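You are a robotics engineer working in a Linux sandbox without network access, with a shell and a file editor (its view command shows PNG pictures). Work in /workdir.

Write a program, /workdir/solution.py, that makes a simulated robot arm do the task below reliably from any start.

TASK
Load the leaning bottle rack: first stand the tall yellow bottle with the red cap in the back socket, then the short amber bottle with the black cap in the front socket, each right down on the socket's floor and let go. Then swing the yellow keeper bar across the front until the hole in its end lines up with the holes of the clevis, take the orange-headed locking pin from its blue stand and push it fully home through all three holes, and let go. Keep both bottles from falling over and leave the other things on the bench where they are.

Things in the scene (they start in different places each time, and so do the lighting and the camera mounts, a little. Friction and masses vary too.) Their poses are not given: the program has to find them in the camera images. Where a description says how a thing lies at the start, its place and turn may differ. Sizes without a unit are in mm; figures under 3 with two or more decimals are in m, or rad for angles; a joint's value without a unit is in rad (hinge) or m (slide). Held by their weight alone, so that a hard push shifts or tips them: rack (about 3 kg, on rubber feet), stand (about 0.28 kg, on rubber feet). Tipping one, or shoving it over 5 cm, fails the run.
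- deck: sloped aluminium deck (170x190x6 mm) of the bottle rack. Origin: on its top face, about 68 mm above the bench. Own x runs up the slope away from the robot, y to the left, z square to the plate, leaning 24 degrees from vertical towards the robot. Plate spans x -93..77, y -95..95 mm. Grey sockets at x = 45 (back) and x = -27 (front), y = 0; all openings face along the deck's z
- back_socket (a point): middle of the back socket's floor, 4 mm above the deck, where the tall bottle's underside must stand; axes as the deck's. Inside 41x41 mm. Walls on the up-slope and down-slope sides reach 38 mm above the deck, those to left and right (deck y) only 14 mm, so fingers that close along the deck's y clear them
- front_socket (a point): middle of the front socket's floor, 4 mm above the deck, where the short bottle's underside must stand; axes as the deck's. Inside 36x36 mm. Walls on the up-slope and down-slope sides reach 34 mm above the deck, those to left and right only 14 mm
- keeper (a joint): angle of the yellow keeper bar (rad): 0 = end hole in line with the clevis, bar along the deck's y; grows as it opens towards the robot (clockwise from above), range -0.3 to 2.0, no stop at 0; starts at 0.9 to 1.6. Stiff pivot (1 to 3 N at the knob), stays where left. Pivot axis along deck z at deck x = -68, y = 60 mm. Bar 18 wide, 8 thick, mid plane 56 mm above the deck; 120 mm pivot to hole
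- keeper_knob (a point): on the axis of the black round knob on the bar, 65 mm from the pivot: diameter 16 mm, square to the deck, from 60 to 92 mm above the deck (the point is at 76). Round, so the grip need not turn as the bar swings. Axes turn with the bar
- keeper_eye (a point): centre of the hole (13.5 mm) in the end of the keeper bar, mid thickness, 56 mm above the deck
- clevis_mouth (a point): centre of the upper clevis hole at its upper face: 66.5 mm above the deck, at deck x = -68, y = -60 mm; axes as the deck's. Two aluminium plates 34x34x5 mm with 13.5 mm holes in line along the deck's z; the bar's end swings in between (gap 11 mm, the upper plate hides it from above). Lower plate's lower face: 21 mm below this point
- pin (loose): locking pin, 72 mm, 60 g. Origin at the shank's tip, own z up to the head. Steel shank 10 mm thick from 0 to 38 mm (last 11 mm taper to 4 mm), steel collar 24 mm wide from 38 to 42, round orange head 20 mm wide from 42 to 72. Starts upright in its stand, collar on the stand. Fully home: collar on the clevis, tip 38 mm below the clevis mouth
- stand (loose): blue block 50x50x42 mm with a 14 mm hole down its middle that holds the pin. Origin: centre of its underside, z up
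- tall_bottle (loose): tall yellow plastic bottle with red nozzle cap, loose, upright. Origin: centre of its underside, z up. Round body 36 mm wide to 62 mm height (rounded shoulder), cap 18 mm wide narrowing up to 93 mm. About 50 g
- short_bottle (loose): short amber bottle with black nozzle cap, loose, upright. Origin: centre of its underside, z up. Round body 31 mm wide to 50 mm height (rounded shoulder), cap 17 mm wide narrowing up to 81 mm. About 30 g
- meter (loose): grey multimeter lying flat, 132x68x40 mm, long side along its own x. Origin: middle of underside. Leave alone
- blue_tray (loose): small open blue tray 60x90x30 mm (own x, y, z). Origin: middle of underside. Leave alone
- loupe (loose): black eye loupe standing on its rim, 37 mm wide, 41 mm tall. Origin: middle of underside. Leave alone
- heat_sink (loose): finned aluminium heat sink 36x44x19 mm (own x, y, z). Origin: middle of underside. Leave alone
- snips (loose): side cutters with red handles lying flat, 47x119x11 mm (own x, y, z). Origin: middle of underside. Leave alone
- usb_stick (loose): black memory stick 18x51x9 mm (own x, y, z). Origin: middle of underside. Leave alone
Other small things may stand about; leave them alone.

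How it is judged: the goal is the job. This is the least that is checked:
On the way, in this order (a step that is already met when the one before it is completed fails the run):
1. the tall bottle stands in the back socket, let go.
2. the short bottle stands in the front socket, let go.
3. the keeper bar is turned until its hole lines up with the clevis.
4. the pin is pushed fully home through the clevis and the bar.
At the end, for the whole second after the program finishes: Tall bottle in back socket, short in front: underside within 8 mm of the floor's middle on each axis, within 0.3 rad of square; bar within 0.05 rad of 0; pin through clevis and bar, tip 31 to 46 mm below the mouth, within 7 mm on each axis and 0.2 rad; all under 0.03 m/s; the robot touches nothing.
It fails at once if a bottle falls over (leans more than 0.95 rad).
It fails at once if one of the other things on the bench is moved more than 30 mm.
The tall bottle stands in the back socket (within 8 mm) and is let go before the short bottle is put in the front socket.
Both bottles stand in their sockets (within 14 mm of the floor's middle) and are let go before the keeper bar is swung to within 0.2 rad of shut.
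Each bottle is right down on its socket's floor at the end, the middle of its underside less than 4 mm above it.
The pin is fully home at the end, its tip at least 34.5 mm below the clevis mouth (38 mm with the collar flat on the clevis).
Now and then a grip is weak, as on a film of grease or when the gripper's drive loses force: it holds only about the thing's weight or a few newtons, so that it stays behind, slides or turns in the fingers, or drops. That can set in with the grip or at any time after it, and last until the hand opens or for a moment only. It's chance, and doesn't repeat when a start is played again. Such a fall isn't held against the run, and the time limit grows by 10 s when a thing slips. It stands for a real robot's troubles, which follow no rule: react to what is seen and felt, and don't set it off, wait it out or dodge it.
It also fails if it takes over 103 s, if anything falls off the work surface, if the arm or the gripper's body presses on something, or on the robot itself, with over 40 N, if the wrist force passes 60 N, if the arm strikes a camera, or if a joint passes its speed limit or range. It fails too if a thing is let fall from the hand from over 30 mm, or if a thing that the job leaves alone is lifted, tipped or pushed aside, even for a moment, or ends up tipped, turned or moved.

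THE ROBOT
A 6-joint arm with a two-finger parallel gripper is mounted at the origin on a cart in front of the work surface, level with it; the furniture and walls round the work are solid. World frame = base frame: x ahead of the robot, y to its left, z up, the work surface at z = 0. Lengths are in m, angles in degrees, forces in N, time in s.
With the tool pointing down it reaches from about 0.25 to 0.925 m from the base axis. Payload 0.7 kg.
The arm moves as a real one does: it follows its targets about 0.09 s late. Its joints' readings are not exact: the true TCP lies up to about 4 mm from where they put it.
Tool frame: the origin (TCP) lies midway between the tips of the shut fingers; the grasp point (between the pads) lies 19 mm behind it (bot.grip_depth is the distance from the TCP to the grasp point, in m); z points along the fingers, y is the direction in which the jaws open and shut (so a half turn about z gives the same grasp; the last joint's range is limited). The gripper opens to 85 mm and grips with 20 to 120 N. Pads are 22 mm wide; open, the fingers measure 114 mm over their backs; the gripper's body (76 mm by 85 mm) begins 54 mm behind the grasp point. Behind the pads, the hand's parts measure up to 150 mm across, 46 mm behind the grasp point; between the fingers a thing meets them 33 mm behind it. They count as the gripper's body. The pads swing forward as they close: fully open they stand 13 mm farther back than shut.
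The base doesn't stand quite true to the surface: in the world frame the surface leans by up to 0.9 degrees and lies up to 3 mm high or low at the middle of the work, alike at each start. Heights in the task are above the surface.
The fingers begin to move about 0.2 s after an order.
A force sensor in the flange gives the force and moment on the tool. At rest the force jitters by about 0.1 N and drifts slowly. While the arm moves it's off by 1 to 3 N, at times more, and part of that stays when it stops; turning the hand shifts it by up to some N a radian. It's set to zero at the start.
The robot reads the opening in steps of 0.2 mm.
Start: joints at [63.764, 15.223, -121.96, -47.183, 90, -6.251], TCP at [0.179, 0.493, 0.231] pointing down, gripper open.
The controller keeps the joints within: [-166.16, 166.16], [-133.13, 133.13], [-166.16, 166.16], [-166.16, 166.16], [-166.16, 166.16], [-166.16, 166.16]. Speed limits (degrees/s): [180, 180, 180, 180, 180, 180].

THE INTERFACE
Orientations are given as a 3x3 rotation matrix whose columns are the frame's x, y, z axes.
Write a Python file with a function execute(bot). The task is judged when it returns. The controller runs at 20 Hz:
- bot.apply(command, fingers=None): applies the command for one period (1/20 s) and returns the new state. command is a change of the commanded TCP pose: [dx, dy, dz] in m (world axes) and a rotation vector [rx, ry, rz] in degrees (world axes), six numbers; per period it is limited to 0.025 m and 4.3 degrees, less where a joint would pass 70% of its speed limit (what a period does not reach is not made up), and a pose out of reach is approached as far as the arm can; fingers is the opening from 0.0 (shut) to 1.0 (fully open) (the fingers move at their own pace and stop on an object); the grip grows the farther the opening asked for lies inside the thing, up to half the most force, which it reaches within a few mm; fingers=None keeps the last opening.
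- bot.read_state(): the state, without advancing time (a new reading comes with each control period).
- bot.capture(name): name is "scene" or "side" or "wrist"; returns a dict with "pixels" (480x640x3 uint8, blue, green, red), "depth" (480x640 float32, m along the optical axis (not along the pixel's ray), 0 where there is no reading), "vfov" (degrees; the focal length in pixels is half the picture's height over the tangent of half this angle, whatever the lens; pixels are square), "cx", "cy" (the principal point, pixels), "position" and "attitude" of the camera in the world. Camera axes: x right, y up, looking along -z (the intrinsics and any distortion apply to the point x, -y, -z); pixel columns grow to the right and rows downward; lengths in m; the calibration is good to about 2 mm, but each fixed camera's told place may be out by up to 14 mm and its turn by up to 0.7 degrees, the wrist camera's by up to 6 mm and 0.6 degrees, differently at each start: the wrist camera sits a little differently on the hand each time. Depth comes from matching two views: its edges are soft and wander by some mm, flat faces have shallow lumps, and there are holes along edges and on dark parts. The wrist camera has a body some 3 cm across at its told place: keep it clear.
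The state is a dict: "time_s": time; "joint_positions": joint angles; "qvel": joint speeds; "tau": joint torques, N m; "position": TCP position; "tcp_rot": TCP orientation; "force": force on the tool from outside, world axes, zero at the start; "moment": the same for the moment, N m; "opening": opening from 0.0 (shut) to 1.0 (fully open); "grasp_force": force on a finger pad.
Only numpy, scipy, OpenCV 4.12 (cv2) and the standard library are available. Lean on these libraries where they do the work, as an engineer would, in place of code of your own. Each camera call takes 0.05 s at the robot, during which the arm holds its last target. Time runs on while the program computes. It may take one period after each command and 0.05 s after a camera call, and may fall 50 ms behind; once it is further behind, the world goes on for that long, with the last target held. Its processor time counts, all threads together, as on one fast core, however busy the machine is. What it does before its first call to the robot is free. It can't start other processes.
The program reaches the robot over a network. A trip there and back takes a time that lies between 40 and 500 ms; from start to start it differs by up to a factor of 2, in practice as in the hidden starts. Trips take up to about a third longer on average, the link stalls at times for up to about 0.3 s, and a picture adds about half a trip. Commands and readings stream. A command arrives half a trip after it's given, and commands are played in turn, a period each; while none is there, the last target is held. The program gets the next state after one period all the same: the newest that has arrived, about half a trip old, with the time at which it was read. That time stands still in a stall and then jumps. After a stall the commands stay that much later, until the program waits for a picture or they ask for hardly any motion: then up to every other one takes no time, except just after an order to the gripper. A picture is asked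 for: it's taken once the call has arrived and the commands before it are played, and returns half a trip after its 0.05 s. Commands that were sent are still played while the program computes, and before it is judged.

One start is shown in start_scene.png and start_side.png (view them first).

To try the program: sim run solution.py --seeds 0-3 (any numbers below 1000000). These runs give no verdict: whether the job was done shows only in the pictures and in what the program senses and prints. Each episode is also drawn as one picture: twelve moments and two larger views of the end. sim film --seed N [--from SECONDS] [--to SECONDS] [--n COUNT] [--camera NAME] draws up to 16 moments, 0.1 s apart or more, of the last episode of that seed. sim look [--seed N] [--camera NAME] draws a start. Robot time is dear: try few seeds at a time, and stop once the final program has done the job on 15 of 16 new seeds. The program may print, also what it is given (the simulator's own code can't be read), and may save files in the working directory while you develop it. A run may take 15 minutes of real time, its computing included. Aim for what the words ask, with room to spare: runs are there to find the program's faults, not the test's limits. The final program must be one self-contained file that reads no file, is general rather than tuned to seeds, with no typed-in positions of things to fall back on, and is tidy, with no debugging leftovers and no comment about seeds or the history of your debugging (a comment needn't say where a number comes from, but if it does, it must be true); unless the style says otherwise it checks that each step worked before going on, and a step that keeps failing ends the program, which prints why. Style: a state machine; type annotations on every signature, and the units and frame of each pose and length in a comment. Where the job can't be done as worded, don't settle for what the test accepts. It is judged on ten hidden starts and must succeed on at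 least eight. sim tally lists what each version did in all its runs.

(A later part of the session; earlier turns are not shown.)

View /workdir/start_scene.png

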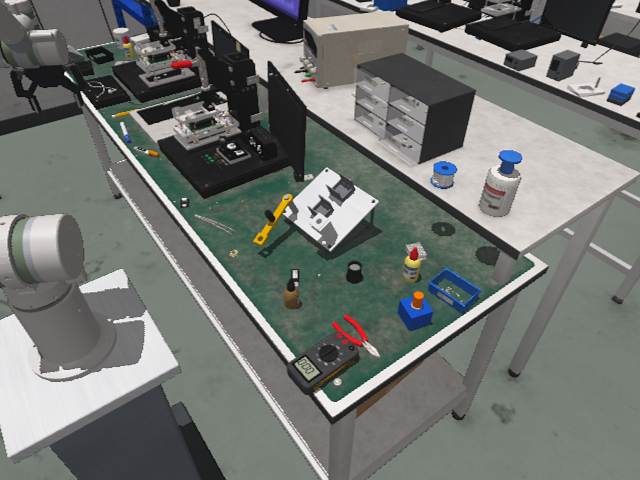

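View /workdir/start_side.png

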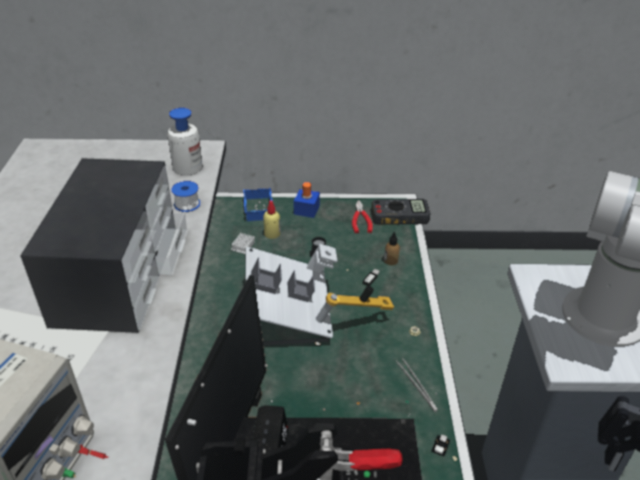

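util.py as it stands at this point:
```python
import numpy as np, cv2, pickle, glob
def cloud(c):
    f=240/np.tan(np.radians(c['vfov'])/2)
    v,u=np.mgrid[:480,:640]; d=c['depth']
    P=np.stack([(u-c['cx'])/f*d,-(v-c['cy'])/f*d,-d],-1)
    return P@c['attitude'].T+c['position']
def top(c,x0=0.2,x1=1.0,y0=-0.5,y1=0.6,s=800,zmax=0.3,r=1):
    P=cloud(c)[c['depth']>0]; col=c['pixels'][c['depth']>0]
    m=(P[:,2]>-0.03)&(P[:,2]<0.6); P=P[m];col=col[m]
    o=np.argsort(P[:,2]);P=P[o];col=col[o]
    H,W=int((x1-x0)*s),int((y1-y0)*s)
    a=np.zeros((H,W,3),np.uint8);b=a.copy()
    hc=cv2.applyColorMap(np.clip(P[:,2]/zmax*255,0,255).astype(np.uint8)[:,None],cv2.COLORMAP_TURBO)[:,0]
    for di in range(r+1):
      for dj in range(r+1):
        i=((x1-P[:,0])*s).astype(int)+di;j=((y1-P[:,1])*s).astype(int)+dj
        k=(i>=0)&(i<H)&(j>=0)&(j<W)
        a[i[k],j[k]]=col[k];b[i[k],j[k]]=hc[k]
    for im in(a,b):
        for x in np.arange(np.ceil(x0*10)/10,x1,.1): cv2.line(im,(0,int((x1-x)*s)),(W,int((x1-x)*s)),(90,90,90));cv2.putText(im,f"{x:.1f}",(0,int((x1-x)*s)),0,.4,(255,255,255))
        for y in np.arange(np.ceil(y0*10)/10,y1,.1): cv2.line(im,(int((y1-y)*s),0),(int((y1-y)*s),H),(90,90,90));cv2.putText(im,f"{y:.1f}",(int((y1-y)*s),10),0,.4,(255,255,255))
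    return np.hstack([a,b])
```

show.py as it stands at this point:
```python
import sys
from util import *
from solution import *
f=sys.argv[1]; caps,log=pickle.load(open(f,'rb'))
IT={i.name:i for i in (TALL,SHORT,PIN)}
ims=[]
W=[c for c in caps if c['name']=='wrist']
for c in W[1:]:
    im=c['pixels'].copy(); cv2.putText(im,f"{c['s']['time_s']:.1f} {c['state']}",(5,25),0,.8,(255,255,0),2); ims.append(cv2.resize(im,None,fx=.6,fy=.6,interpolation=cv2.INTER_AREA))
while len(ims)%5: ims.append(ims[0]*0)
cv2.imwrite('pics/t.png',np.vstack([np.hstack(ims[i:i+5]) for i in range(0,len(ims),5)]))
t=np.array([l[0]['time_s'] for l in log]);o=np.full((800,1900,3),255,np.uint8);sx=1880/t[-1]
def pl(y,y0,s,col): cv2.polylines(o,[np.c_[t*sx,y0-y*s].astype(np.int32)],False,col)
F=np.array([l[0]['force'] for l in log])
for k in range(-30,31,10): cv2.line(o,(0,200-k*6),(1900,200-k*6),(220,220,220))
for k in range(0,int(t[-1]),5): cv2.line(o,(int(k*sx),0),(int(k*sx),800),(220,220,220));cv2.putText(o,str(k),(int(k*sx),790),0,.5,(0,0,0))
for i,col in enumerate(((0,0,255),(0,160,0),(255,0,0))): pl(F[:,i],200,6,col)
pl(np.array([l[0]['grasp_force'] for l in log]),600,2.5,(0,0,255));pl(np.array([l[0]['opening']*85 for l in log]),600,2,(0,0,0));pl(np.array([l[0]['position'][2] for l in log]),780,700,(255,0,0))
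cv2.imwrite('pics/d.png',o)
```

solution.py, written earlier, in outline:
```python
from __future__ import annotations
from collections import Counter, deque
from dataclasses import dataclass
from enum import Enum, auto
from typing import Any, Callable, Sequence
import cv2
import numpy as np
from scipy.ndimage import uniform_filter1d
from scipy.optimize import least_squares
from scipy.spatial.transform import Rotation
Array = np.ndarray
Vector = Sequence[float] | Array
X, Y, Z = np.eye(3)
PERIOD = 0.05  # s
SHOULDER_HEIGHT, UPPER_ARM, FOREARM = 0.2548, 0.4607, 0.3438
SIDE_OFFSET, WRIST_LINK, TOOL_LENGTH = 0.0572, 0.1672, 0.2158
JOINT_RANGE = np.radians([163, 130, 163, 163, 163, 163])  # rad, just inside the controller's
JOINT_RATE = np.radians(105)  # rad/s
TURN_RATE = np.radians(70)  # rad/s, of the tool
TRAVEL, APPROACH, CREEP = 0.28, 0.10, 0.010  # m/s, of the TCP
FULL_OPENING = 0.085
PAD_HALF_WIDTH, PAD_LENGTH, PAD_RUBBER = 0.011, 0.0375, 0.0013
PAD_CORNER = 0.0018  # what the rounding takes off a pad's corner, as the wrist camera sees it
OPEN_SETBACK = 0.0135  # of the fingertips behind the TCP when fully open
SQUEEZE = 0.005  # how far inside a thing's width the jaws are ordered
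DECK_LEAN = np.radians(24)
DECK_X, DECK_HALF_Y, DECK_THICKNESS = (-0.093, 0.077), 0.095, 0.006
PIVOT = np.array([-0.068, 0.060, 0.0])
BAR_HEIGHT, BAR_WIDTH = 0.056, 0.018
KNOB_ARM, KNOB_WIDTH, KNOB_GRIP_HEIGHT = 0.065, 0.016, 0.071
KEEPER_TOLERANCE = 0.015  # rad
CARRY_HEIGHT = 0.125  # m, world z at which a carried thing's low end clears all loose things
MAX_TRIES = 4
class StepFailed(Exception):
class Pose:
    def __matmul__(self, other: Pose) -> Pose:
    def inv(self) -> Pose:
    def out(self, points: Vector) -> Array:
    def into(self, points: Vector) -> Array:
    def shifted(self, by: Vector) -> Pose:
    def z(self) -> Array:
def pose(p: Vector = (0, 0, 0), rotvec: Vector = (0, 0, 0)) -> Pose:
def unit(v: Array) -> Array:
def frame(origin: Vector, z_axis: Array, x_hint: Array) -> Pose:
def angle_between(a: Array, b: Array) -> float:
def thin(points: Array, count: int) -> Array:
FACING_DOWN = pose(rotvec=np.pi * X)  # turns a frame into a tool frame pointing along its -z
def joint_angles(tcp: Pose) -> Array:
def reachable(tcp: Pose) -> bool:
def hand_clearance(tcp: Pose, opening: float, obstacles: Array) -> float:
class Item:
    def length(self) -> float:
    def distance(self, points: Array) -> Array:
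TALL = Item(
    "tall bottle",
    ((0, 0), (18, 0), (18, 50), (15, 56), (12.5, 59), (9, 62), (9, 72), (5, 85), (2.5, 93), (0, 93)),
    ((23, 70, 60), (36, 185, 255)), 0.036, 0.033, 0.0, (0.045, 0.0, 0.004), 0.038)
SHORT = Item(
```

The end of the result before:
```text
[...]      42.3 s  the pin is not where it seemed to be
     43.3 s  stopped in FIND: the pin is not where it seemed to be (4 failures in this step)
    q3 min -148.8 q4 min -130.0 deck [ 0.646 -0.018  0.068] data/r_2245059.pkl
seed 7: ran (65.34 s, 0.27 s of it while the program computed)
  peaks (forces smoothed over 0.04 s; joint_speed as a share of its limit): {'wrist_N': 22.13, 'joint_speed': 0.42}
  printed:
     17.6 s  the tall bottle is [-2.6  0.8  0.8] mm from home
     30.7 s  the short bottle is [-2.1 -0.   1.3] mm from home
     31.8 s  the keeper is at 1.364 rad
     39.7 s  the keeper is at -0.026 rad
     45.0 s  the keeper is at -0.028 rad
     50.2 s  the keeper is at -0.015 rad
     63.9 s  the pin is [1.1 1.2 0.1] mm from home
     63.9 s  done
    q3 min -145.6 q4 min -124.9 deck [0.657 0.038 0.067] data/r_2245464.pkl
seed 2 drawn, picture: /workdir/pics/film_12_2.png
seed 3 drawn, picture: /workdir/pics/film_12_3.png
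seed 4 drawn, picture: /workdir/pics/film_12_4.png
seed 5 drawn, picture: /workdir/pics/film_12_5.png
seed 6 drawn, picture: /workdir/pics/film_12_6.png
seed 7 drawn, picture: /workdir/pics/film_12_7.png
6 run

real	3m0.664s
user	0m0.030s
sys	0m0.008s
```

```bash
cd /workdir; cat > t9.py <<'E'
import sys
from util import *
from solution import *
np.set_printoptions(precision=2,suppress=True,linewidth=200)
def V(c): return View(c,Pose(c['position'],c['attitude']*[1,-1,-1])@(Pose(*c['mount']) if c['name']=='wrist' else pose()))
IT={i.name:i for i in (TALL,SHORT,PIN)}
if __name__=='__main__':
  for f in sys.argv[1:]:
    caps,log=pickle.load(open(f,'rb'));print(f,'mount',caps[-1]['mount'][0]*1e3)
    d0=None
    for c in caps:
        if c['name']!='wrist' or c['state'] not in('INSERT','CHECK_SEAT','SWING_KEEPER'):continue
        v=V(c);d=refine_deck(v,Pose(*c['deck']),(8,3));d0=d0 or d
        if d is None: print(c['state'],None);continue
        r=d0.inv()@d;T=Pose(c['s']['position'],c['s']['tcp_rot'])
        ex=''
        if c['state']=='INSERT':
            h=T.inv()@track_item(v,IT[c['item']],T@Pose(*c['held']),(0.005, 0.001, 0.01, 0.005, 0.2), 0.025);ex=f"held {h.p*1e3} {np.degrees(h.z[:2])} was {c['held'][0]*1e3} {np.degrees(c['held'][1][:2,2])}"
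        print(f"{c['s']['time_s']:.1f}",c['state'],r.p*1e3,Rotation.from_matrix(r.r).as_rotvec(degrees=True),'clevis',(r.out([-.068,-.06,.066])-[-.068,-.06,.066])*1e3,'tcp',d.into(T.p)*1e3,np.round(keeper_angle(v,d) or 9,3),ex)
E
python3 t9.py data/r_2244694.pkl data/r_2245464.pkl data/r_2244686.pkl data/r_2244501.pkl; python3 show.py data/r_2245464.pkl; cp pics/d.png pics/d1.png; python3 show.py data/r_2245059.pkl
```

View /workdir/pics/t.png

View /workdir/pics/d1.png

```text
data/r_2244694.pkl mount [-0.92 -0.05  2.15]
12.6 INSERT [0. 0. 0.] [0. 0. 0.] clevis [ 0. -0.  0.] tcp [48.13  0.67 87.92] 9 held [-1.73  0.18 33.15] [0.68 0.69] was [-1.72 -0.67 33.58] [0.76 0.74]
16.9 CHECK_SEAT [ 0.08  0.21 -0.09] [-0.19 -0.08  0.2 ] clevis [0.2  0.2  0.02] tcp [ 45.89   1.01 111.99] 9 
26.0 INSERT [ 0.64 -0.01  0.19] [-0.11  0.26  0.08] clevis [1.02 0.03 0.61] tcp [-28.51   0.39  71.15] 9 held [ 0.42  0.21 21.73] [0.04 0.27] was [ 0.84 -0.2  22.1 ] [-0.21  0.32]
30.2 CHECK_SEAT [0.59 0.29 0.02] [-0.01  0.01  0.08] clevis [0.68 0.21 0.04] tcp [-26.95   0.75 101.49] 9 
31.3 SWING_KEEPER [1.39 0.78 0.05] [-0.13  0.24  0.1 ] clevis [1.77 0.81 0.47] tcp [-76.32   9.57 133.75] 0.979 
33.0 SWING_KEEPER [1.96 0.26 0.95] [-0.28  0.21  0.38] clevis [2.61 0.13 1.5 ] tcp [-121.86   24.29  109.74] 0.984 
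38.3 SWING_KEEPER [0.24 0.81 0.04] [-0.04  0.42  0.21] clevis [0.96 0.61 0.59] tcp [-73.93  10.27 135.73] -0.016 
39.3 SWING_KEEPER [-0.18  0.83  0.28] [-0.12  0.23  0.43] clevis [0.53 0.46 0.67] tcp [-67.23  -4.1  109.87] -0.023 
43.5 SWING_KEEPER [ 0.31  0.83 -0.05] [-0.09  0.3   0.12] clevis [0.78 0.8  0.4 ] tcp [-74.77   9.31 136.48] -0.019 
44.4 SWING_KEEPER [0.37 0.61 0.11] [-0.12  0.34  0.08] clevis [0.85 0.65 0.64] tcp [-66.9   -4.87 110.81] -0.018 
48.5 SWING_KEEPER [0.38 0.75 0.03] [-0.03  0.31  0.11] clevis [0.85 0.65 0.42] tcp [-74.     9.79 136.34] -0.016 
49.5 SWING_KEEPER [0.31 0.6  0.21] [-0.23  0.21  0.03] clevis [0.59 0.83 0.69] tcp [-66.69  -5.32 110.9 ] -0.021 
53.6 SWING_KEEPER [0.41 0.74 0.09] [-0.09  0.45  0.11] clevis [1.04 0.73 0.72] tcp [-74.72   9.9  136.01] -0.014 
62.8 INSERT [0.16 1.03 0.47] [-0.23  0.22  0.02] clevis [0.43 1.27 0.97] tcp [-67.39 -59.43 130.62] -0.018 held [ 0.79 -0.52 47.91] [0.39 0.49] was [ 1.79 -0.45 48.27] [-0.51  0.51]
67.5 CHECK_SEAT [-0.    1.28  0.42] [-0.3   0.27  0.03] clevis [0.34 1.6  1.06] tcp [-68.79 -60.19 151.45] -0.006 
data/r_2245464.pkl mount [ 0.94 -0.1   2.04]
12.9 INSERT [0. 0. 0.] [0. 0. 0.] clevis [ 0.  0. -0.] tcp [41.71  1.29 83.51] 9 held [ 1.82 -0.15 31.69] [ 0.69 -0.06] was [ 1.99 -0.21 31.6 ] [0.58 0.03]
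17.6 CHECK_SEAT [-0.04 -0.29  0.1 ] [-0.05 -0.08  0.05] clevis [-0.07 -0.3   0.07] tcp [ 43.07   0.44 111.84] 9 
26.4 INSERT [0.54 0.14 0.16] [-0.1   0.17 -0.04] clevis [0.69 0.3  0.46] tcp [-27.55   0.65  74.27] 1.382 held [ 0.75  0.03 23.41] [0.01 0.02] was [ 0.78 -0.22 23.83] [-0.15  0.06]
30.7 CHECK_SEAT [ 0.34  0.37 -0.07] [-0.05 -0.    0.04] clevis [ 0.37  0.38 -0.02] tcp [-27.46  -1.   103.27] 9 
31.8 SWING_KEEPER [ 1.21  0.91 -0.23] [-0.06  0.3   0.12] clevis [1.68 0.83 0.19] tcp [-76.95   8.46 133.46] 1.364 
33.8 SWING_KEEPER [2.32 1.92 0.13] [0.13 0.62 0.21] clevis [3.25 1.52 0.72] tcp [-133.06   45.56  109.2 ] 1.364 
39.7 SWING_KEEPER [ 0.18  0.82 -0.29] [-0.01  0.23  0.11] clevis [ 0.56  0.71 -0.  ] tcp [-72.07  10.51 136.  ] -0.026 
40.7 SWING_KEEPER [ 0.22  0.67 -0.14] [-0.06  0.29 -0.03] clevis [0.53 0.78 0.27] tcp [-67.62  -5.06 109.5 ] -0.024 
45.0 SWING_KEEPER [ 0.07  0.76 -0.19] [0.01 0.39 0.1 ] clevis [0.63 0.63 0.26] tcp [-74.07  10.14 136.22] -0.028 
46.0 SWING_KEEPER [ 0.17  0.74 -0.21] [-0.12  0.22  0.01] clevis [0.43 0.87 0.17] tcp [-65.88  -5.33 111.32] -0.028 
50.2 SWING_KEEPER [ 0.08  0.6  -0.29] [-0.02  0.19  0.17] clevis [ 0.48  0.41 -0.05] tcp [-73.9   10.88 136.34] -0.015 
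59.2 INSERT [-0.5   0.93 -0.24] [-0.24  0.25  0.02] clevis [-0.18  1.18  0.3 ] tcp [-65.76 -60.82 131.07] -0.014 held [-1.9   0.12 47.92] [1.44 0.04] was [-0.88 -0.19 48.41] [0.47 0.29]
63.9 CHECK_SEAT [-0.58  0.98 -0.24] [-0.13  0.21  0.1 ] clevis [-0.24  1.01  0.15] tcp [-67.43 -59.04 151.58] -0.001 
data/r_2244686.pkl mount [-1.99  5.    0.14]
12.0 INSERT [0. 0. 0.] [0. 0. 0.] clevis [0. 0. 0.] tcp [45.36  2.17 88.56] 9 held [-0.37  0.22 33.42] [ 0.62 -0.24] was [-0.34  0.47 33.71] [ 0.72 -0.21]
16.7 CHECK_SEAT [ 0.04 -0.16 -0.04] [-0.08 -0.08  0.03] clevis [-0.01 -0.1  -0.05] tcp [ 45.33  -2.69 111.41] 9 
25.8 INSERT [ 0.06 -0.11  0.08] [ 0.03 -0.05  0.01] clevis [ 0.02 -0.16 -0.  ] tcp [-25.22   1.68  73.76] 9 held [-1.04 -0.05 23.15] [-0.26  0.35] was [-0.73 -0.13 23.33] [-0.59  0.42]
30.4 CHECK_SEAT [ 0.06 -0.22  0.11] [ 0.05 -0.07 -0.01] clevis [-0.04 -0.26 -0.04] tcp [-25.74  -0.93  97.52] 9 
31.5 SWING_KEEPER [ 1.85 -0.19  0.46] [-0.02 -0.01  0.04] clevis [ 1.89 -0.23  0.47] tcp [-76.96   9.5  133.46] 0.933 
33.2 SWING_KEEPER [ 1.32 -2.7   0.65] [-0.09  0.29  0.19] clevis [ 1.86 -2.82  1.09] tcp [-119.78   23.36  109.52] 0.963 
38.5 SWING_KEEPER [ 1.93 -2.5   0.54] [ 0.14 -0.02  0.17] clevis [ 2.08 -2.86  0.38] tcp [-75.    10.68 135.61] 0.016 
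39.5 SWING_KEEPER [ 2.19 -2.54  0.53] [-0.09  0.05  0.17] clevis [ 2.43 -2.64  0.68] tcp [-70.61  -5.4  109.71] 0.019 
43.6 SWING_KEEPER [ 1.76 -2.51  0.58] [0.03 0.05 0.21] clevis [ 2.05 -2.8   0.61] tcp [-73.52  10.67 136.3 ] -0.002 
53.4 INSERT [-0.57 -2.65  0.61] [-0.12 -0.01  0.15] clevis [-0.42 -2.69  0.73] tcp [-65.21 -58.92 131.  ] -0.036 held [ 0.89 -0.18 47.98] [-0.02 -0.11] was [ 1.84  0.07 48.48] [-1.03 -0.12]
56.5 INSERT [-0.47 -2.78  0.71] [-0.03 -0.04  0.09] clevis [-0.43 -2.86  0.68] tcp [-68.9  -60.7  128.83] -0.011 held [ 1.05  0.24 48.46] [-0.24 -0.15] was [ 0.89 -0.18 47.98] [-0.02 -0.11]
61.3 CHECK_SEAT [-0.71 -2.74  0.77] [-0.   -0.05  0.14] clevis [-0.62 -2.9   0.71] tcp [-68.31 -58.48 151.52] -0.014 
data/r_2244501.pkl mount [-0.78  2.96 -3.23]
12.4 INSERT [0. 0. 0.] [0. 0. 0.] clevis [ 0. -0.  0.] tcp [45.46 -0.32 88.94] 9 held [-0.12 -0.59 33.8 ] [0.87 0.34] was [ 0.03 -0.48 34.23] [0.72 0.17]
16.9 CHECK_SEAT [-0.05 -0.07 -0.06] [-0.   -0.27  0.08] clevis [-0.28 -0.16 -0.37] tcp [ 44.71   0.12 111.84] 9 
25.3 INSERT [ 0.05  0.63 -0.13] [ 0.05 -0.04  0.03] clevis [ 0.03  0.54 -0.24] tcp [-27.77  -0.18  71.33] 9 held [ 0.61 -0.63 22.05] [0.03 0.65] was [ 0.6  -0.8  22.31] [-0.13  0.72]
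29.6 CHECK_SEAT [ 0.04  0.62 -0.07] [ 0.12 -0.16  0.08] clevis [-0.05  0.38 -0.39] tcp [-27.71   0.12 100.54] 9 
30.6 SWING_KEEPER [ 1.54 -0.53  0.04] [0.08 0.05 0.08] clevis [ 1.68 -0.71  0.02] tcp [-77.29  11.   133.52] 1.543 
32.7 SWING_KEEPER [ 0.79 -0.35  0.81] [-0.01 -0.17  0.03] clevis [ 0.62 -0.37  0.61] tcp [-131.51   56.94  110.27] 1.543 
38.8 SWING_KEEPER [ 1.23 -0.53  0.33] [ 0.17 -0.04  0.2 ] clevis [ 1.4  -0.96  0.11] tcp [-76.    11.47 135.32] 0.01 
46.6 INSERT [-1.54 -0.83  0.54] [ 0.03 -0.1   0.17] clevis [-1.48 -1.06  0.4 ] tcp [-64.75 -60.41 128.21] -0.019 held [-1.43  0.19 46.5 ] [ 0.93 -0.  ] was [-0.55 -0.46 46.94] [0.34 0.08]
51.2 CHECK_SEAT [-1.6  -0.62  0.55] [0.03 0.05 0.2 ] clevis [-1.34 -0.9   0.58] tcp [-67.73 -59.01 148.21] -0.014
```

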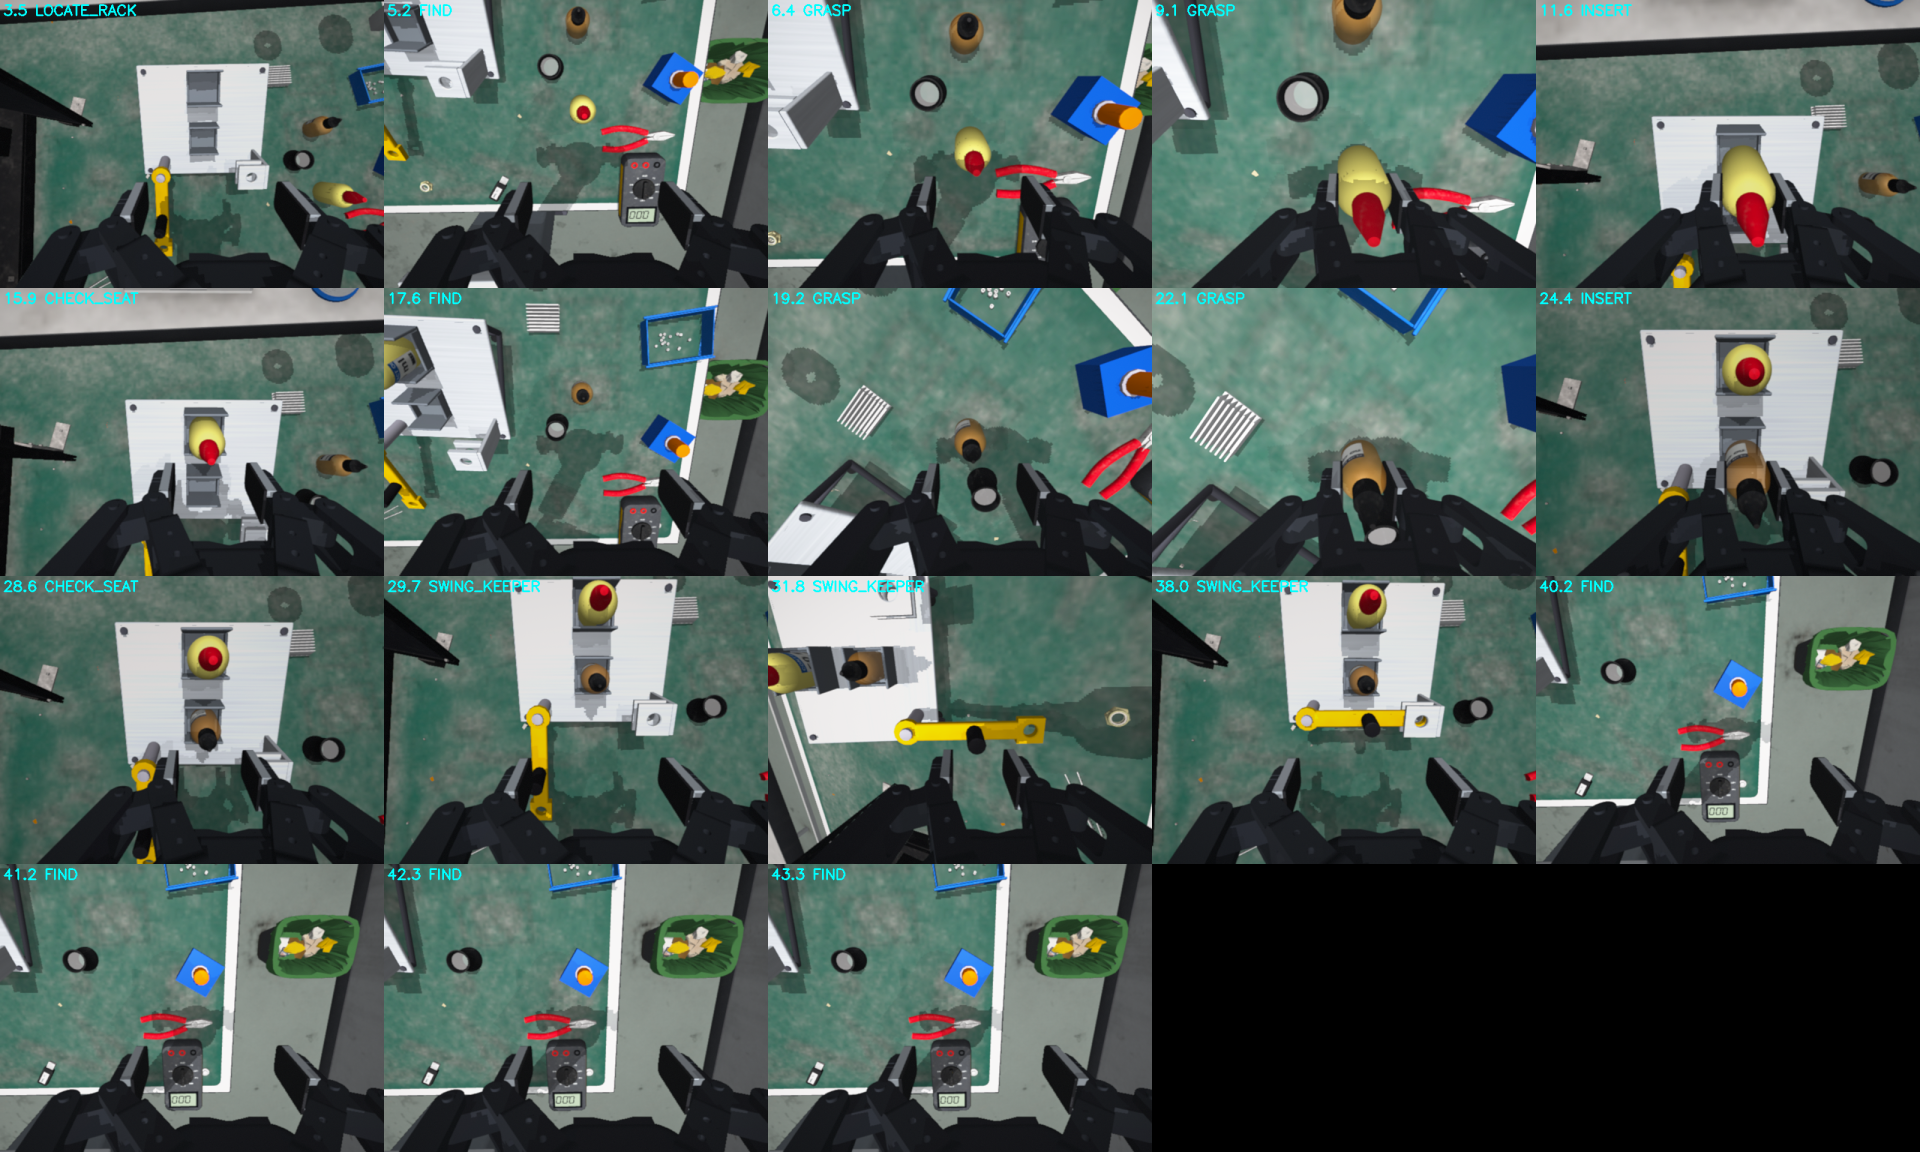

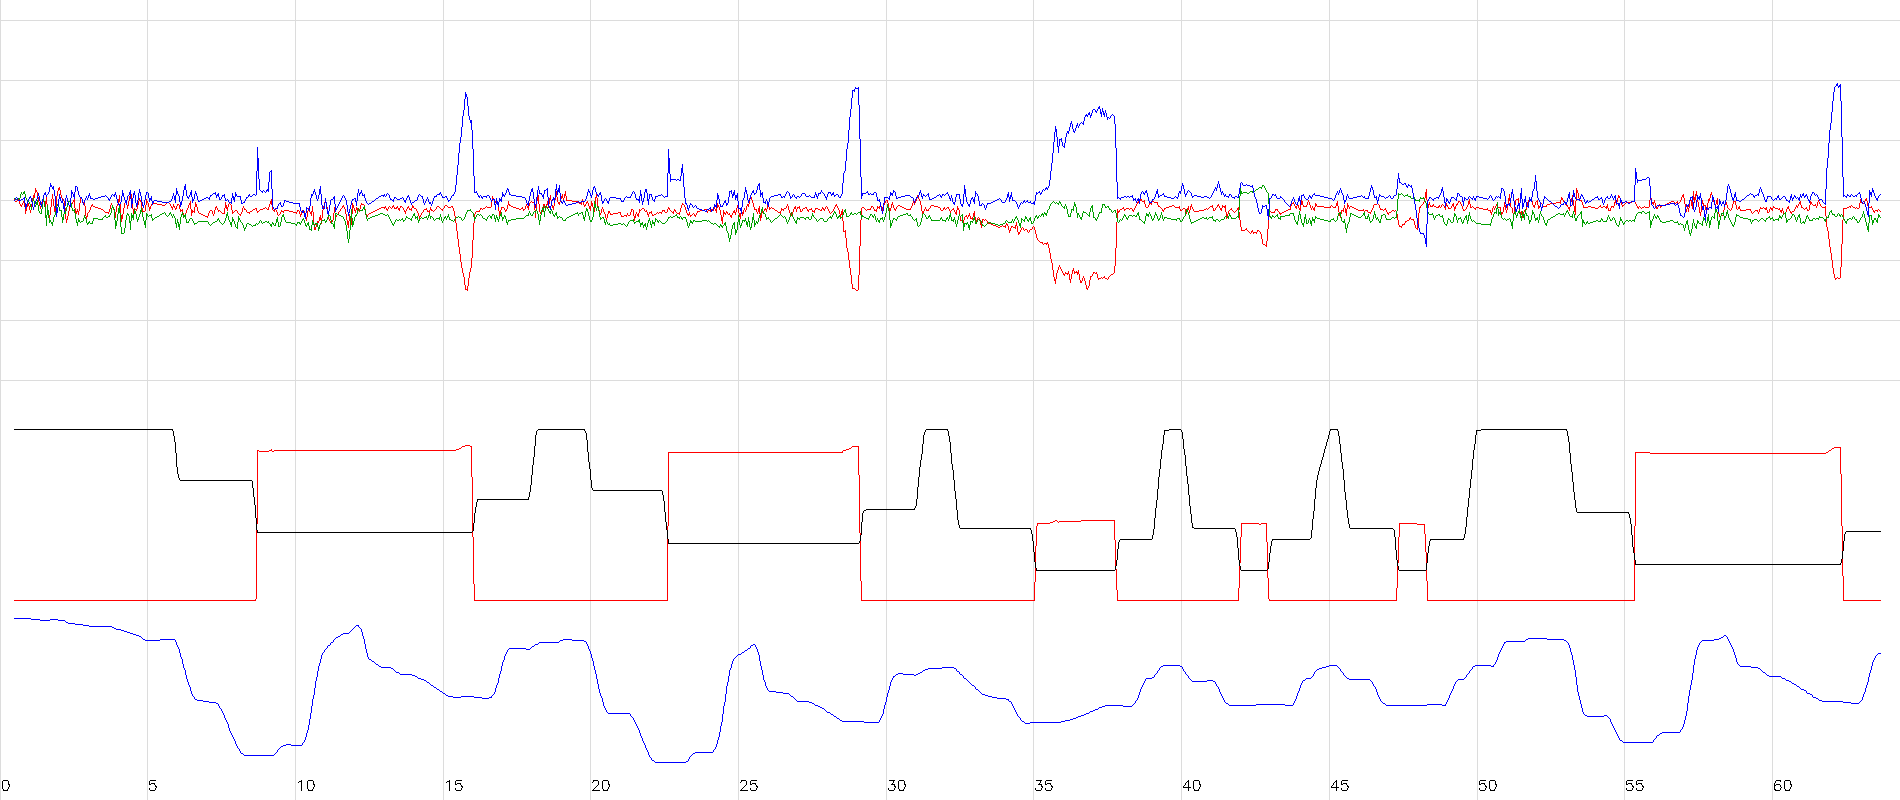

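```bash
cd /workdir; cat > t10.py <<'E'
from t9 import *
ims=[]
for f,ts in (('data/r_2244501.pkl',(38.8,46.6)),('data/r_2244686.pkl',(31.5,38.5))):
    caps,log=pickle.load(open(f,'rb'))
    for t in ts:
        c=min(caps,key=lambda c:abs(c['s']['time_s']-t));v=V(c);d=refine_deck(v,Pose(*c['deck']),(8,3))
        o=cv2.resize(v.pixels,None,fx=3,fy=3,interpolation=0)
        def L(P,col=(0,0,255)): cv2.polylines(o,[np.round((v.project(d.out(np.array(P)/1e3))*3+1)*8).astype(np.int32)],True,col,1,cv2.LINE_AA,3)
        sq=lambda x,y,h,z:[(x-h,y-h,z),(x+h,y-h,z),(x+h,y+h,z),(x-h,y+h,z)]
        L([(-93,-95,0),(77,-95,0),(77,95,0),(-93,95,0)]);L(sq(-68,-60,17,66.5));L(sq(45,0,20.5,38));L(sq(-27,0,18,34))
        a=np.linspace(0,6.28,30);L(np.c_[-68+6.75*np.cos(a),-60+6.75*np.sin(a),66.5+0*a]);L(np.c_[-68+6.75*np.cos(a),60+6.75*np.sin(a),60+0*a])
        ims.append(o[:930,330:1530] if t!=46.6 else o[:930,0:1200])
cv2.imwrite('pics/t.png',np.vstack([np.hstack(ims[:2]),np.hstack(ims[2:])]))
caps,log=pickle.load(open('data/r_2244686.pkl','rb'))
P=np.array([l[0]['position'] for l in log]);C=np.cumsum([l[1][:3] for l in log],0)+caps[0]['s']['position'];t=np.array([l[0]['time_s'] for l in log])
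o=np.full((600,1900,3),255,np.uint8);sx=1880/t[-1]
E=P[4:]-(C[1:-3]+C[:-4])/2
for k in range(-6,7): cv2.line(o,(0,300-k*50),(1900,300-k*50),(220,220,220))
for c in caps: cv2.line(o,(int(c['s']['time_s']*sx),0),(int(c['s']['time_s']*sx),600),(200,200,0));cv2.putText(o,f"{c['s']['time_s']:.0f}",(int(c['s']['time_s']*sx),590),0,.5,(0,0,0))
for i,col in enumerate(((0,0,255),(0,160,0),(255,0,0))): cv2.polylines(o,[np.c_[t[4:]*sx,300-E[:,i]*5e4].astype(np.int32)],False,col)
cv2.imwrite('pics/d.png',o)
E
python3 t10.py
```

View /workdir/pics/t.png

View /workdir/pics/d.png

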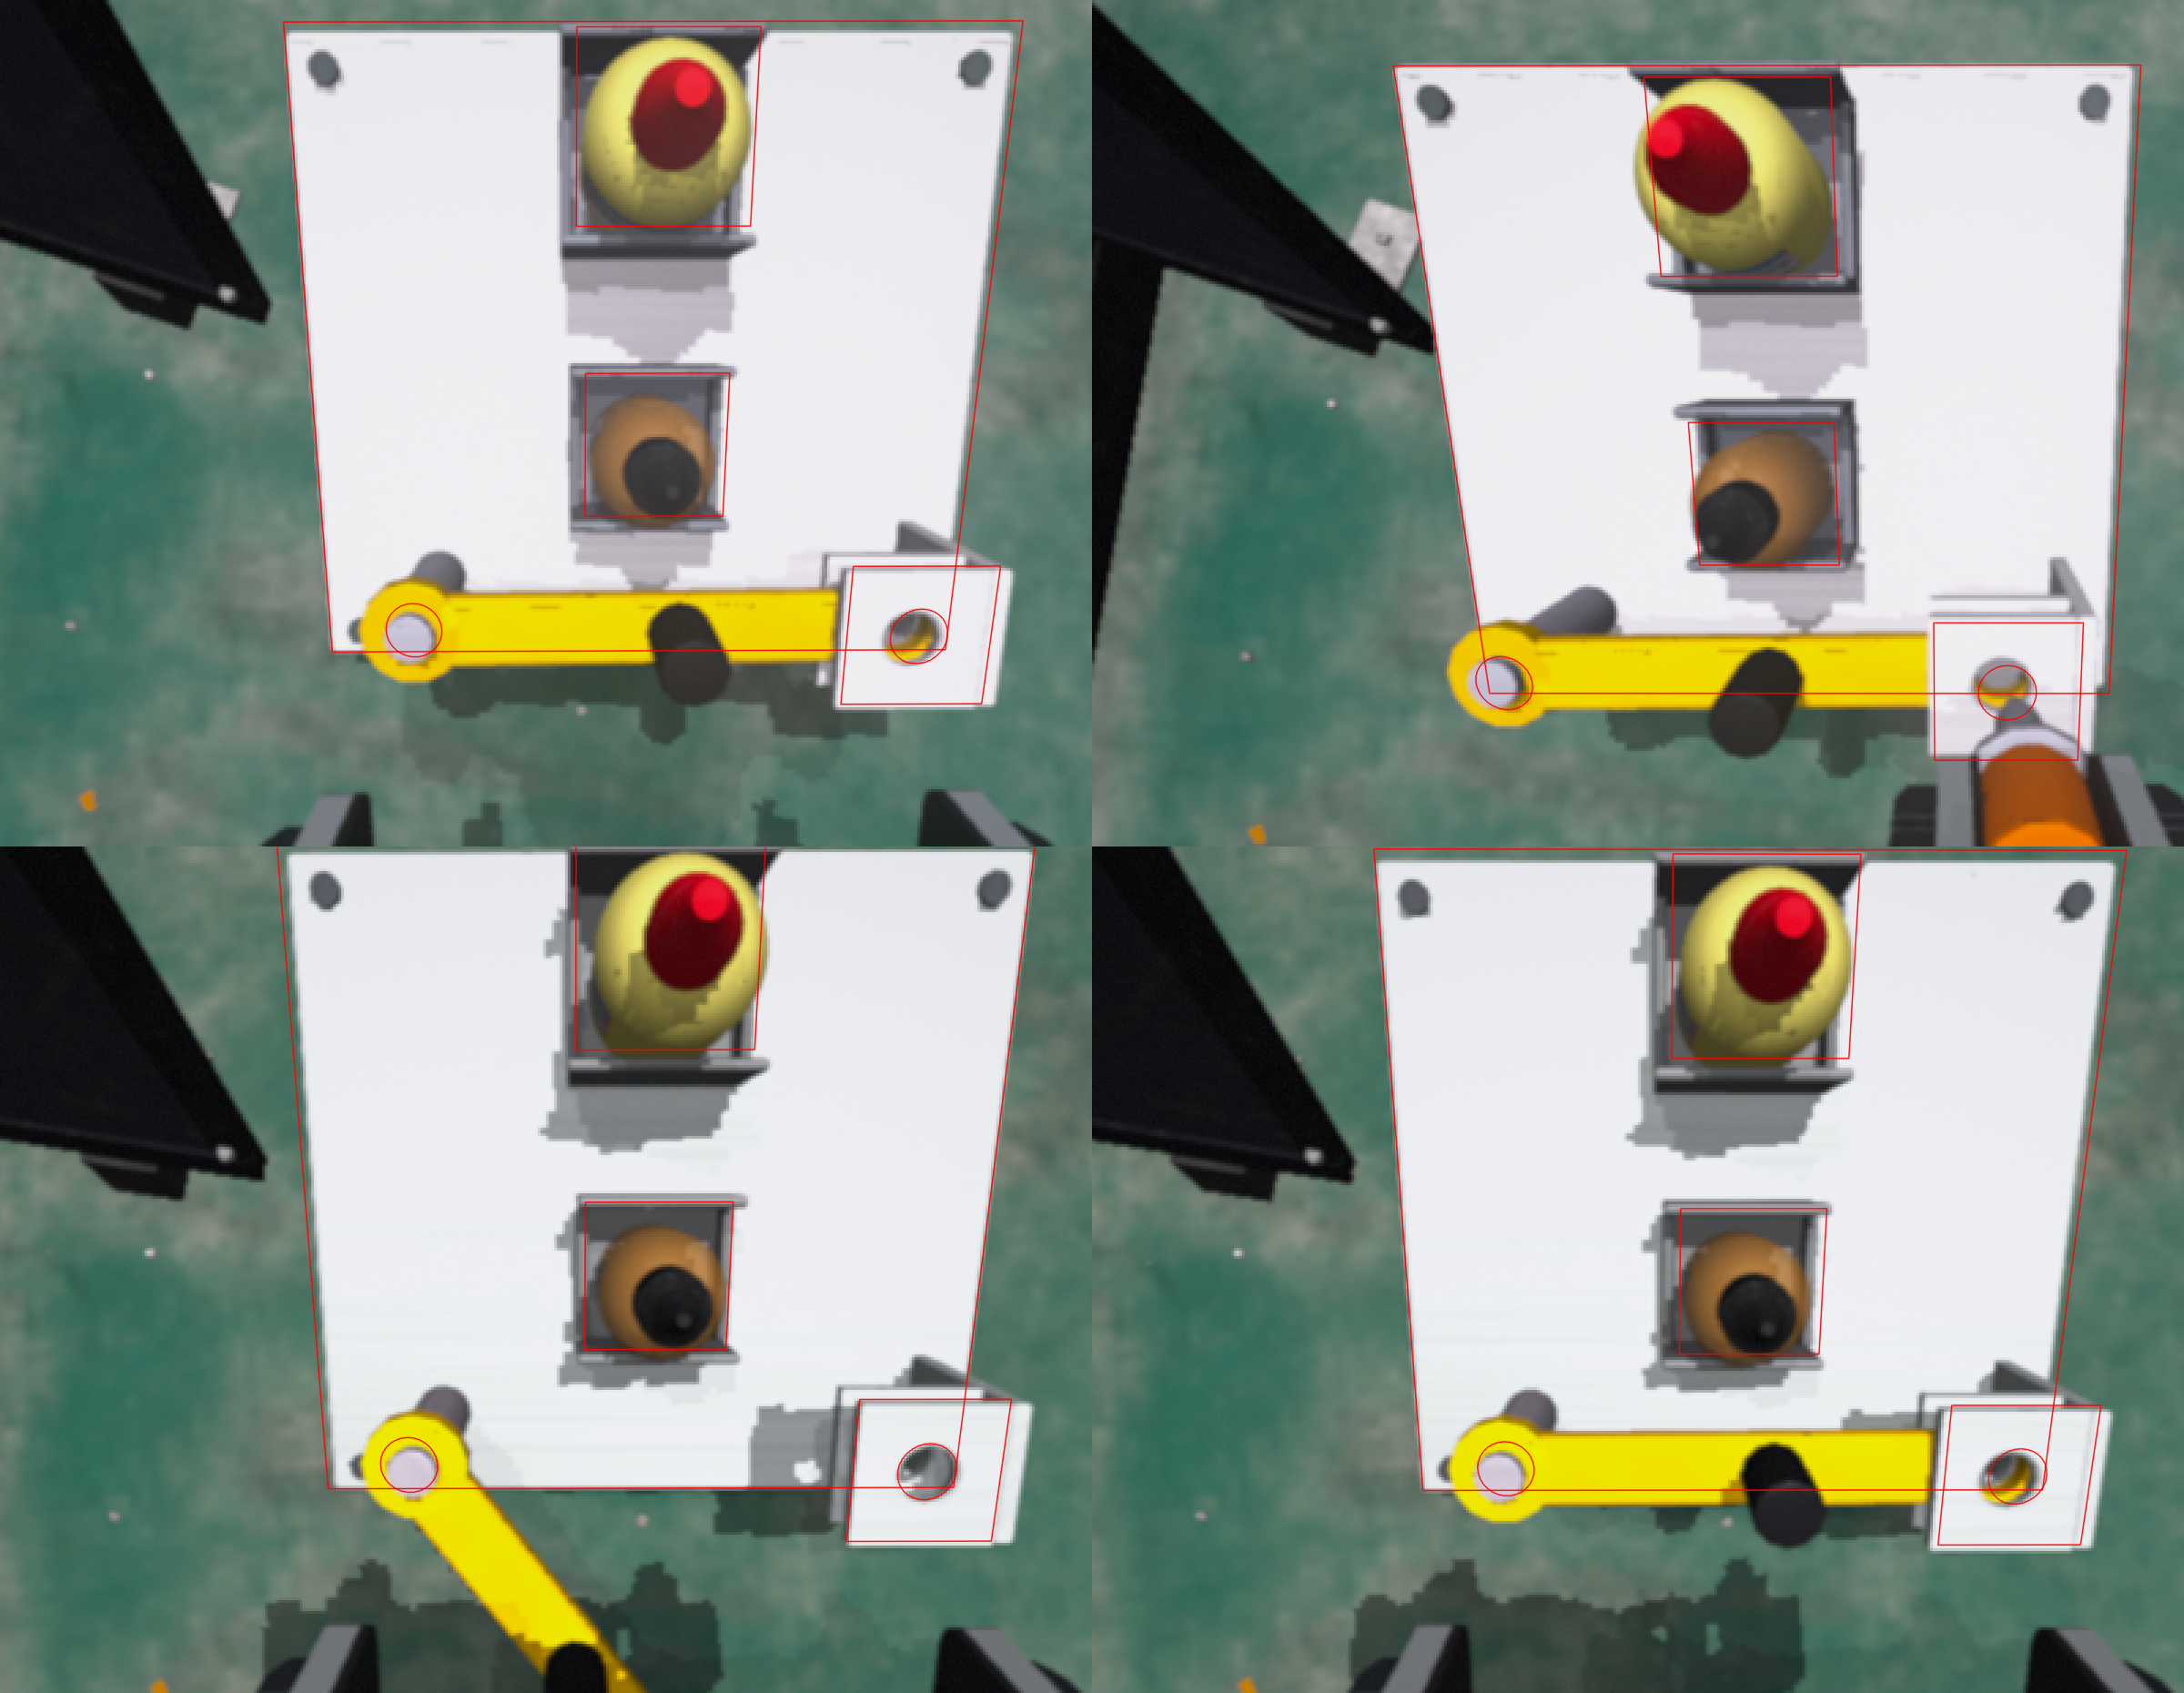

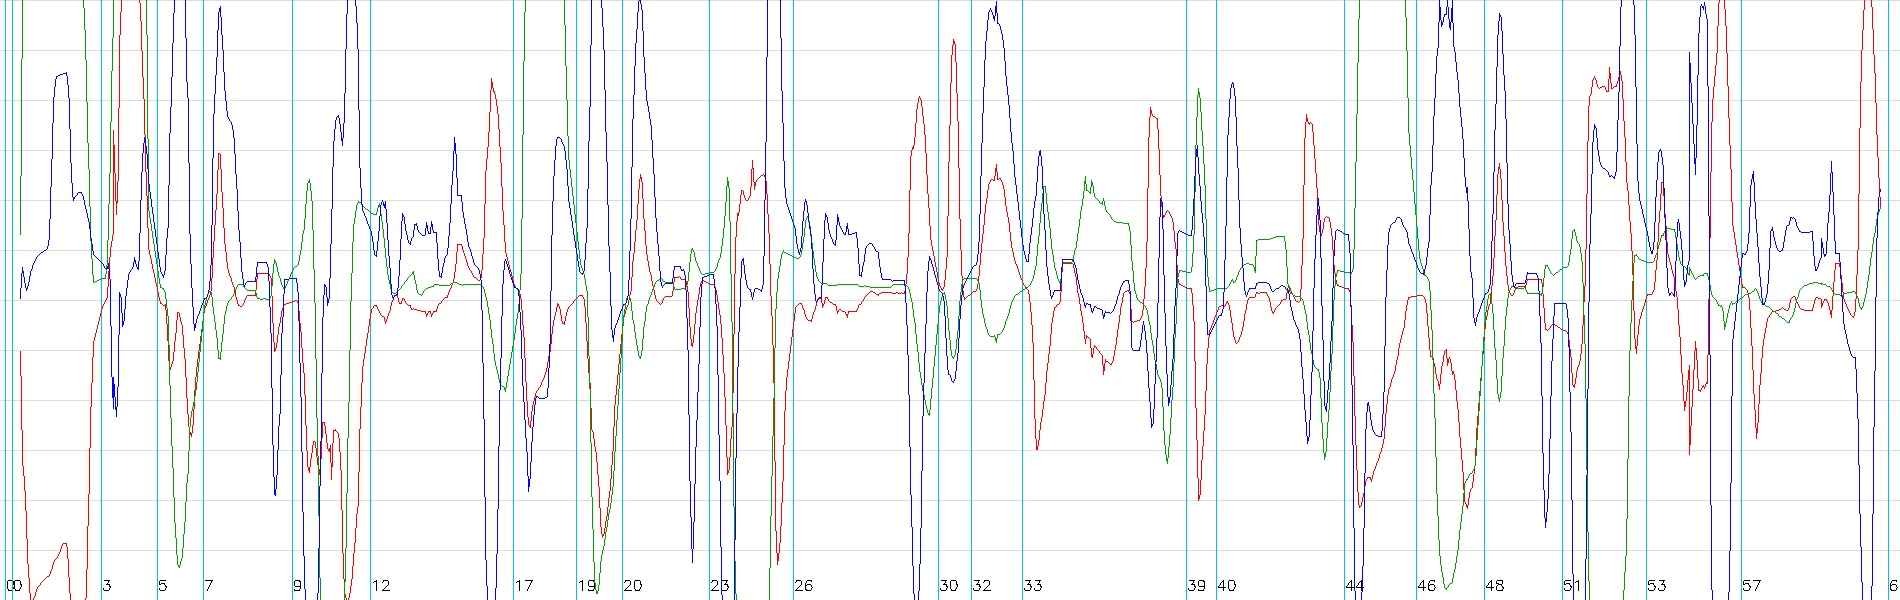

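```bash
cd /workdir; cat > t11.py <<'E'
from t9 import *
def V(c): return View(c,Pose(c['position'],c['attitude']*[1,-1,-1]))
sift=cv2.SIFT_create(contrastThreshold=.015)
for f in sorted(glob.glob('data/p1*'))+sorted(glob.glob('data/r_*')):
    caps,log=pickle.load(open(f,'rb'));caps=[c for c in caps if c['name']=='wrist']
    F=[]
    for c in caps[1:18]:
        v=V(c);k,d=sift.detectAndCompute(v.pixels,None);uv=np.array([q.pt for q in k]);z=sample(v.depth,uv[None],0)[0]
        L=np.c_[(uv-v.centre)/v.focal,np.ones(len(z))]*z[:,None];W=v.camera.out(L);m=(z>.17)&(abs(W[:,2])<.012);F.append((v.camera,L[m],W[m],d[m]))
    pairs=[]
    for i in range(len(F)):
        for j in range(i):
            M=[(a.queryIdx,a.trainIdx) for a,b in cv2.BFMatcher().knnMatch(F[i][3],F[j][3],k=2) if a.distance<.7*b.distance and np.linalg.norm(F[i][2][a.queryIdx]-F[j][2][a.trainIdx])<.03]
            if len(M)>5: M=np.array(M)[:60];pairs.append((i,j,M))
    T=Pose(caps[0]['s']['position'],caps[0]['s']['tcp_rot']);told=T.inv()@V(caps[0]).camera
    def res(x,free):
        x=x*free
        m=pose(told.r.T@x[:3]*1e-3,np.radians(x[3:6]))
        def W(i):
            L=F[i][1].copy();r2=(L[:,:2]**2).sum(1)/L[:,2]**2;L[:,:2]*=(1+x[7]/100*r2+x[8]/100)[:,None];return (F[i][0]@m).out(L*(1+x[6]/100+x[9]/100*L[:,2:]/.3))
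        w=[W(i) for i in range(len(F))]
        return np.concatenate([(w[i][M[:,0]]-w[j][M[:,1]]).ravel()*1e3 for i,j,M in pairs]+[[x[2]*.3]])
    print(f,caps[0]['vfov'],caps[0]['cx'],caps[0]['cy'], 'finger',caps[-1].get('mount',[0])[0] is not 0 and told.r@caps[-1]['mount'][0]*1e3)
    for free in ([1]*7+[0,0,0],[1]*9+[0]):
        r=least_squares(res,np.zeros(10),loss='soft_l1',args=(np.array(free),));print('  ',r.x,np.median(abs(r.fun)).round(3),round(r.cost),len(r.fun))
E
python3 -W ignore t11.py
```

```text
data/p1_236656.pkl 68.71298775384876 314.841079896302 233.36207079117946 finger False
   [ 2.2  -3.41  2.66  0.16  0.4   0.4  -0.85  0.    0.    0.  ] 0.495 1067 1897
   [ 1.92 -3.32  3.84  0.16  0.38  0.42 -1.14  0.02  0.32  0.  ] 0.497 1061 1897
data/p1_236659.pkl 68.71298775384876 314.841079896302 233.36207079117946 finger False
   [ 1.12  3.28  1.71  0.23  0.06  0.31 -0.27  0.    0.    0.  ] 0.448 1146 2644
   [ 0.99  3.33  2.21  0.23  0.05  0.32 -0.41  0.12  0.1   0.  ] 0.453 1143 2644
data/p1_236668.pkl 68.71298775384876 314.841079896302 233.36207079117946 finger False
   [ 3.79 -1.49  0.29  0.03 -0.17 -0.19 -0.23  0.    0.    0.  ] 0.443 1209 2812
   [ 3.77 -1.48  0.36  0.03 -0.17 -0.19 -0.25  0.01  0.02  0.  ] 0.442 1209 2812
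data/r_2243337.pkl 68.71298775384876 314.841079896302 233.36207079117946 finger [1.86 3.29 1.03]
   [ 1.88  3.5   3.08  0.11  0.01  0.47 -0.2   0.    0.    0.  ] 0.462 4552 9343
   [ 1.83  3.52  3.36  0.11  0.01  0.48 -0.24 -0.16  0.13  0.  ] 0.466 4545 9343
data/r_2244501.pkl 68.71298775384876 314.841079896302 233.36207079117946 finger [-1.85 -0.78 -3.97]
   [-1.5  -0.27 -3.33  0.12 -0.02  0.56  0.25  0.    0.    0.  ] 0.465 3909 9658
   [-1.56 -0.26 -2.92  0.12 -0.03  0.57  0.17 -0.05  0.13  0.  ] 0.462 3905 9658
data/r_2244686.pkl 68.71298775384876 314.841079896302 233.36207079117946 finger [-4.81 -1.99 -1.37]
   [-4.19 -2.32 -0.79 -0.06 -0.05 -0.04  0.26  0.    0.    0.  ] 0.497 5859 12466
   [-4.19 -2.32 -0.82 -0.06 -0.05 -0.04  0.26  0.04 -0.02  0.  ] 0.499 5858 12466
data/r_2244694.pkl 68.71298775384876 314.841079896302 233.36207079117946 finger [-0.6  -0.92  2.07]
   [-1.25 -1.61  3.74  0.19  0.21  0.33 -0.41  0.    0.    0.  ] 0.479 4956 10117
   [-1.42 -1.58  4.44  0.19  0.21  0.34 -0.56 -0.13  0.25  0.  ] 0.471 4946 10117
data/r_2245059.pkl 68.71298775384876 314.841079896302 233.36207079117946 finger [-0.5  -2.54  4.65]
   [-0.58 -2.47  5.45  0.14  0.1   0.37 -0.35  0.    0.    0.  ] 0.449 4346 10867
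   [-0.63 -2.47  5.6   0.14  0.1   0.37 -0.4   0.03  0.04  0.  ] 0.448 4344 10867
data/r_2245464.pkl 68.71298775384876 314.841079896302 233.36207079117946 finger [-0.52  0.94  1.98]
   [-0.9   1.87  2.95  0.34 -0.27  0.59 -0.44  0.    0.    0.  ] 0.509 5754 10624
   [-1.07  1.98  3.74  0.33 -0.3   0.6  -0.64 -0.1   0.29  0.  ] 0.507 5740 10624
```

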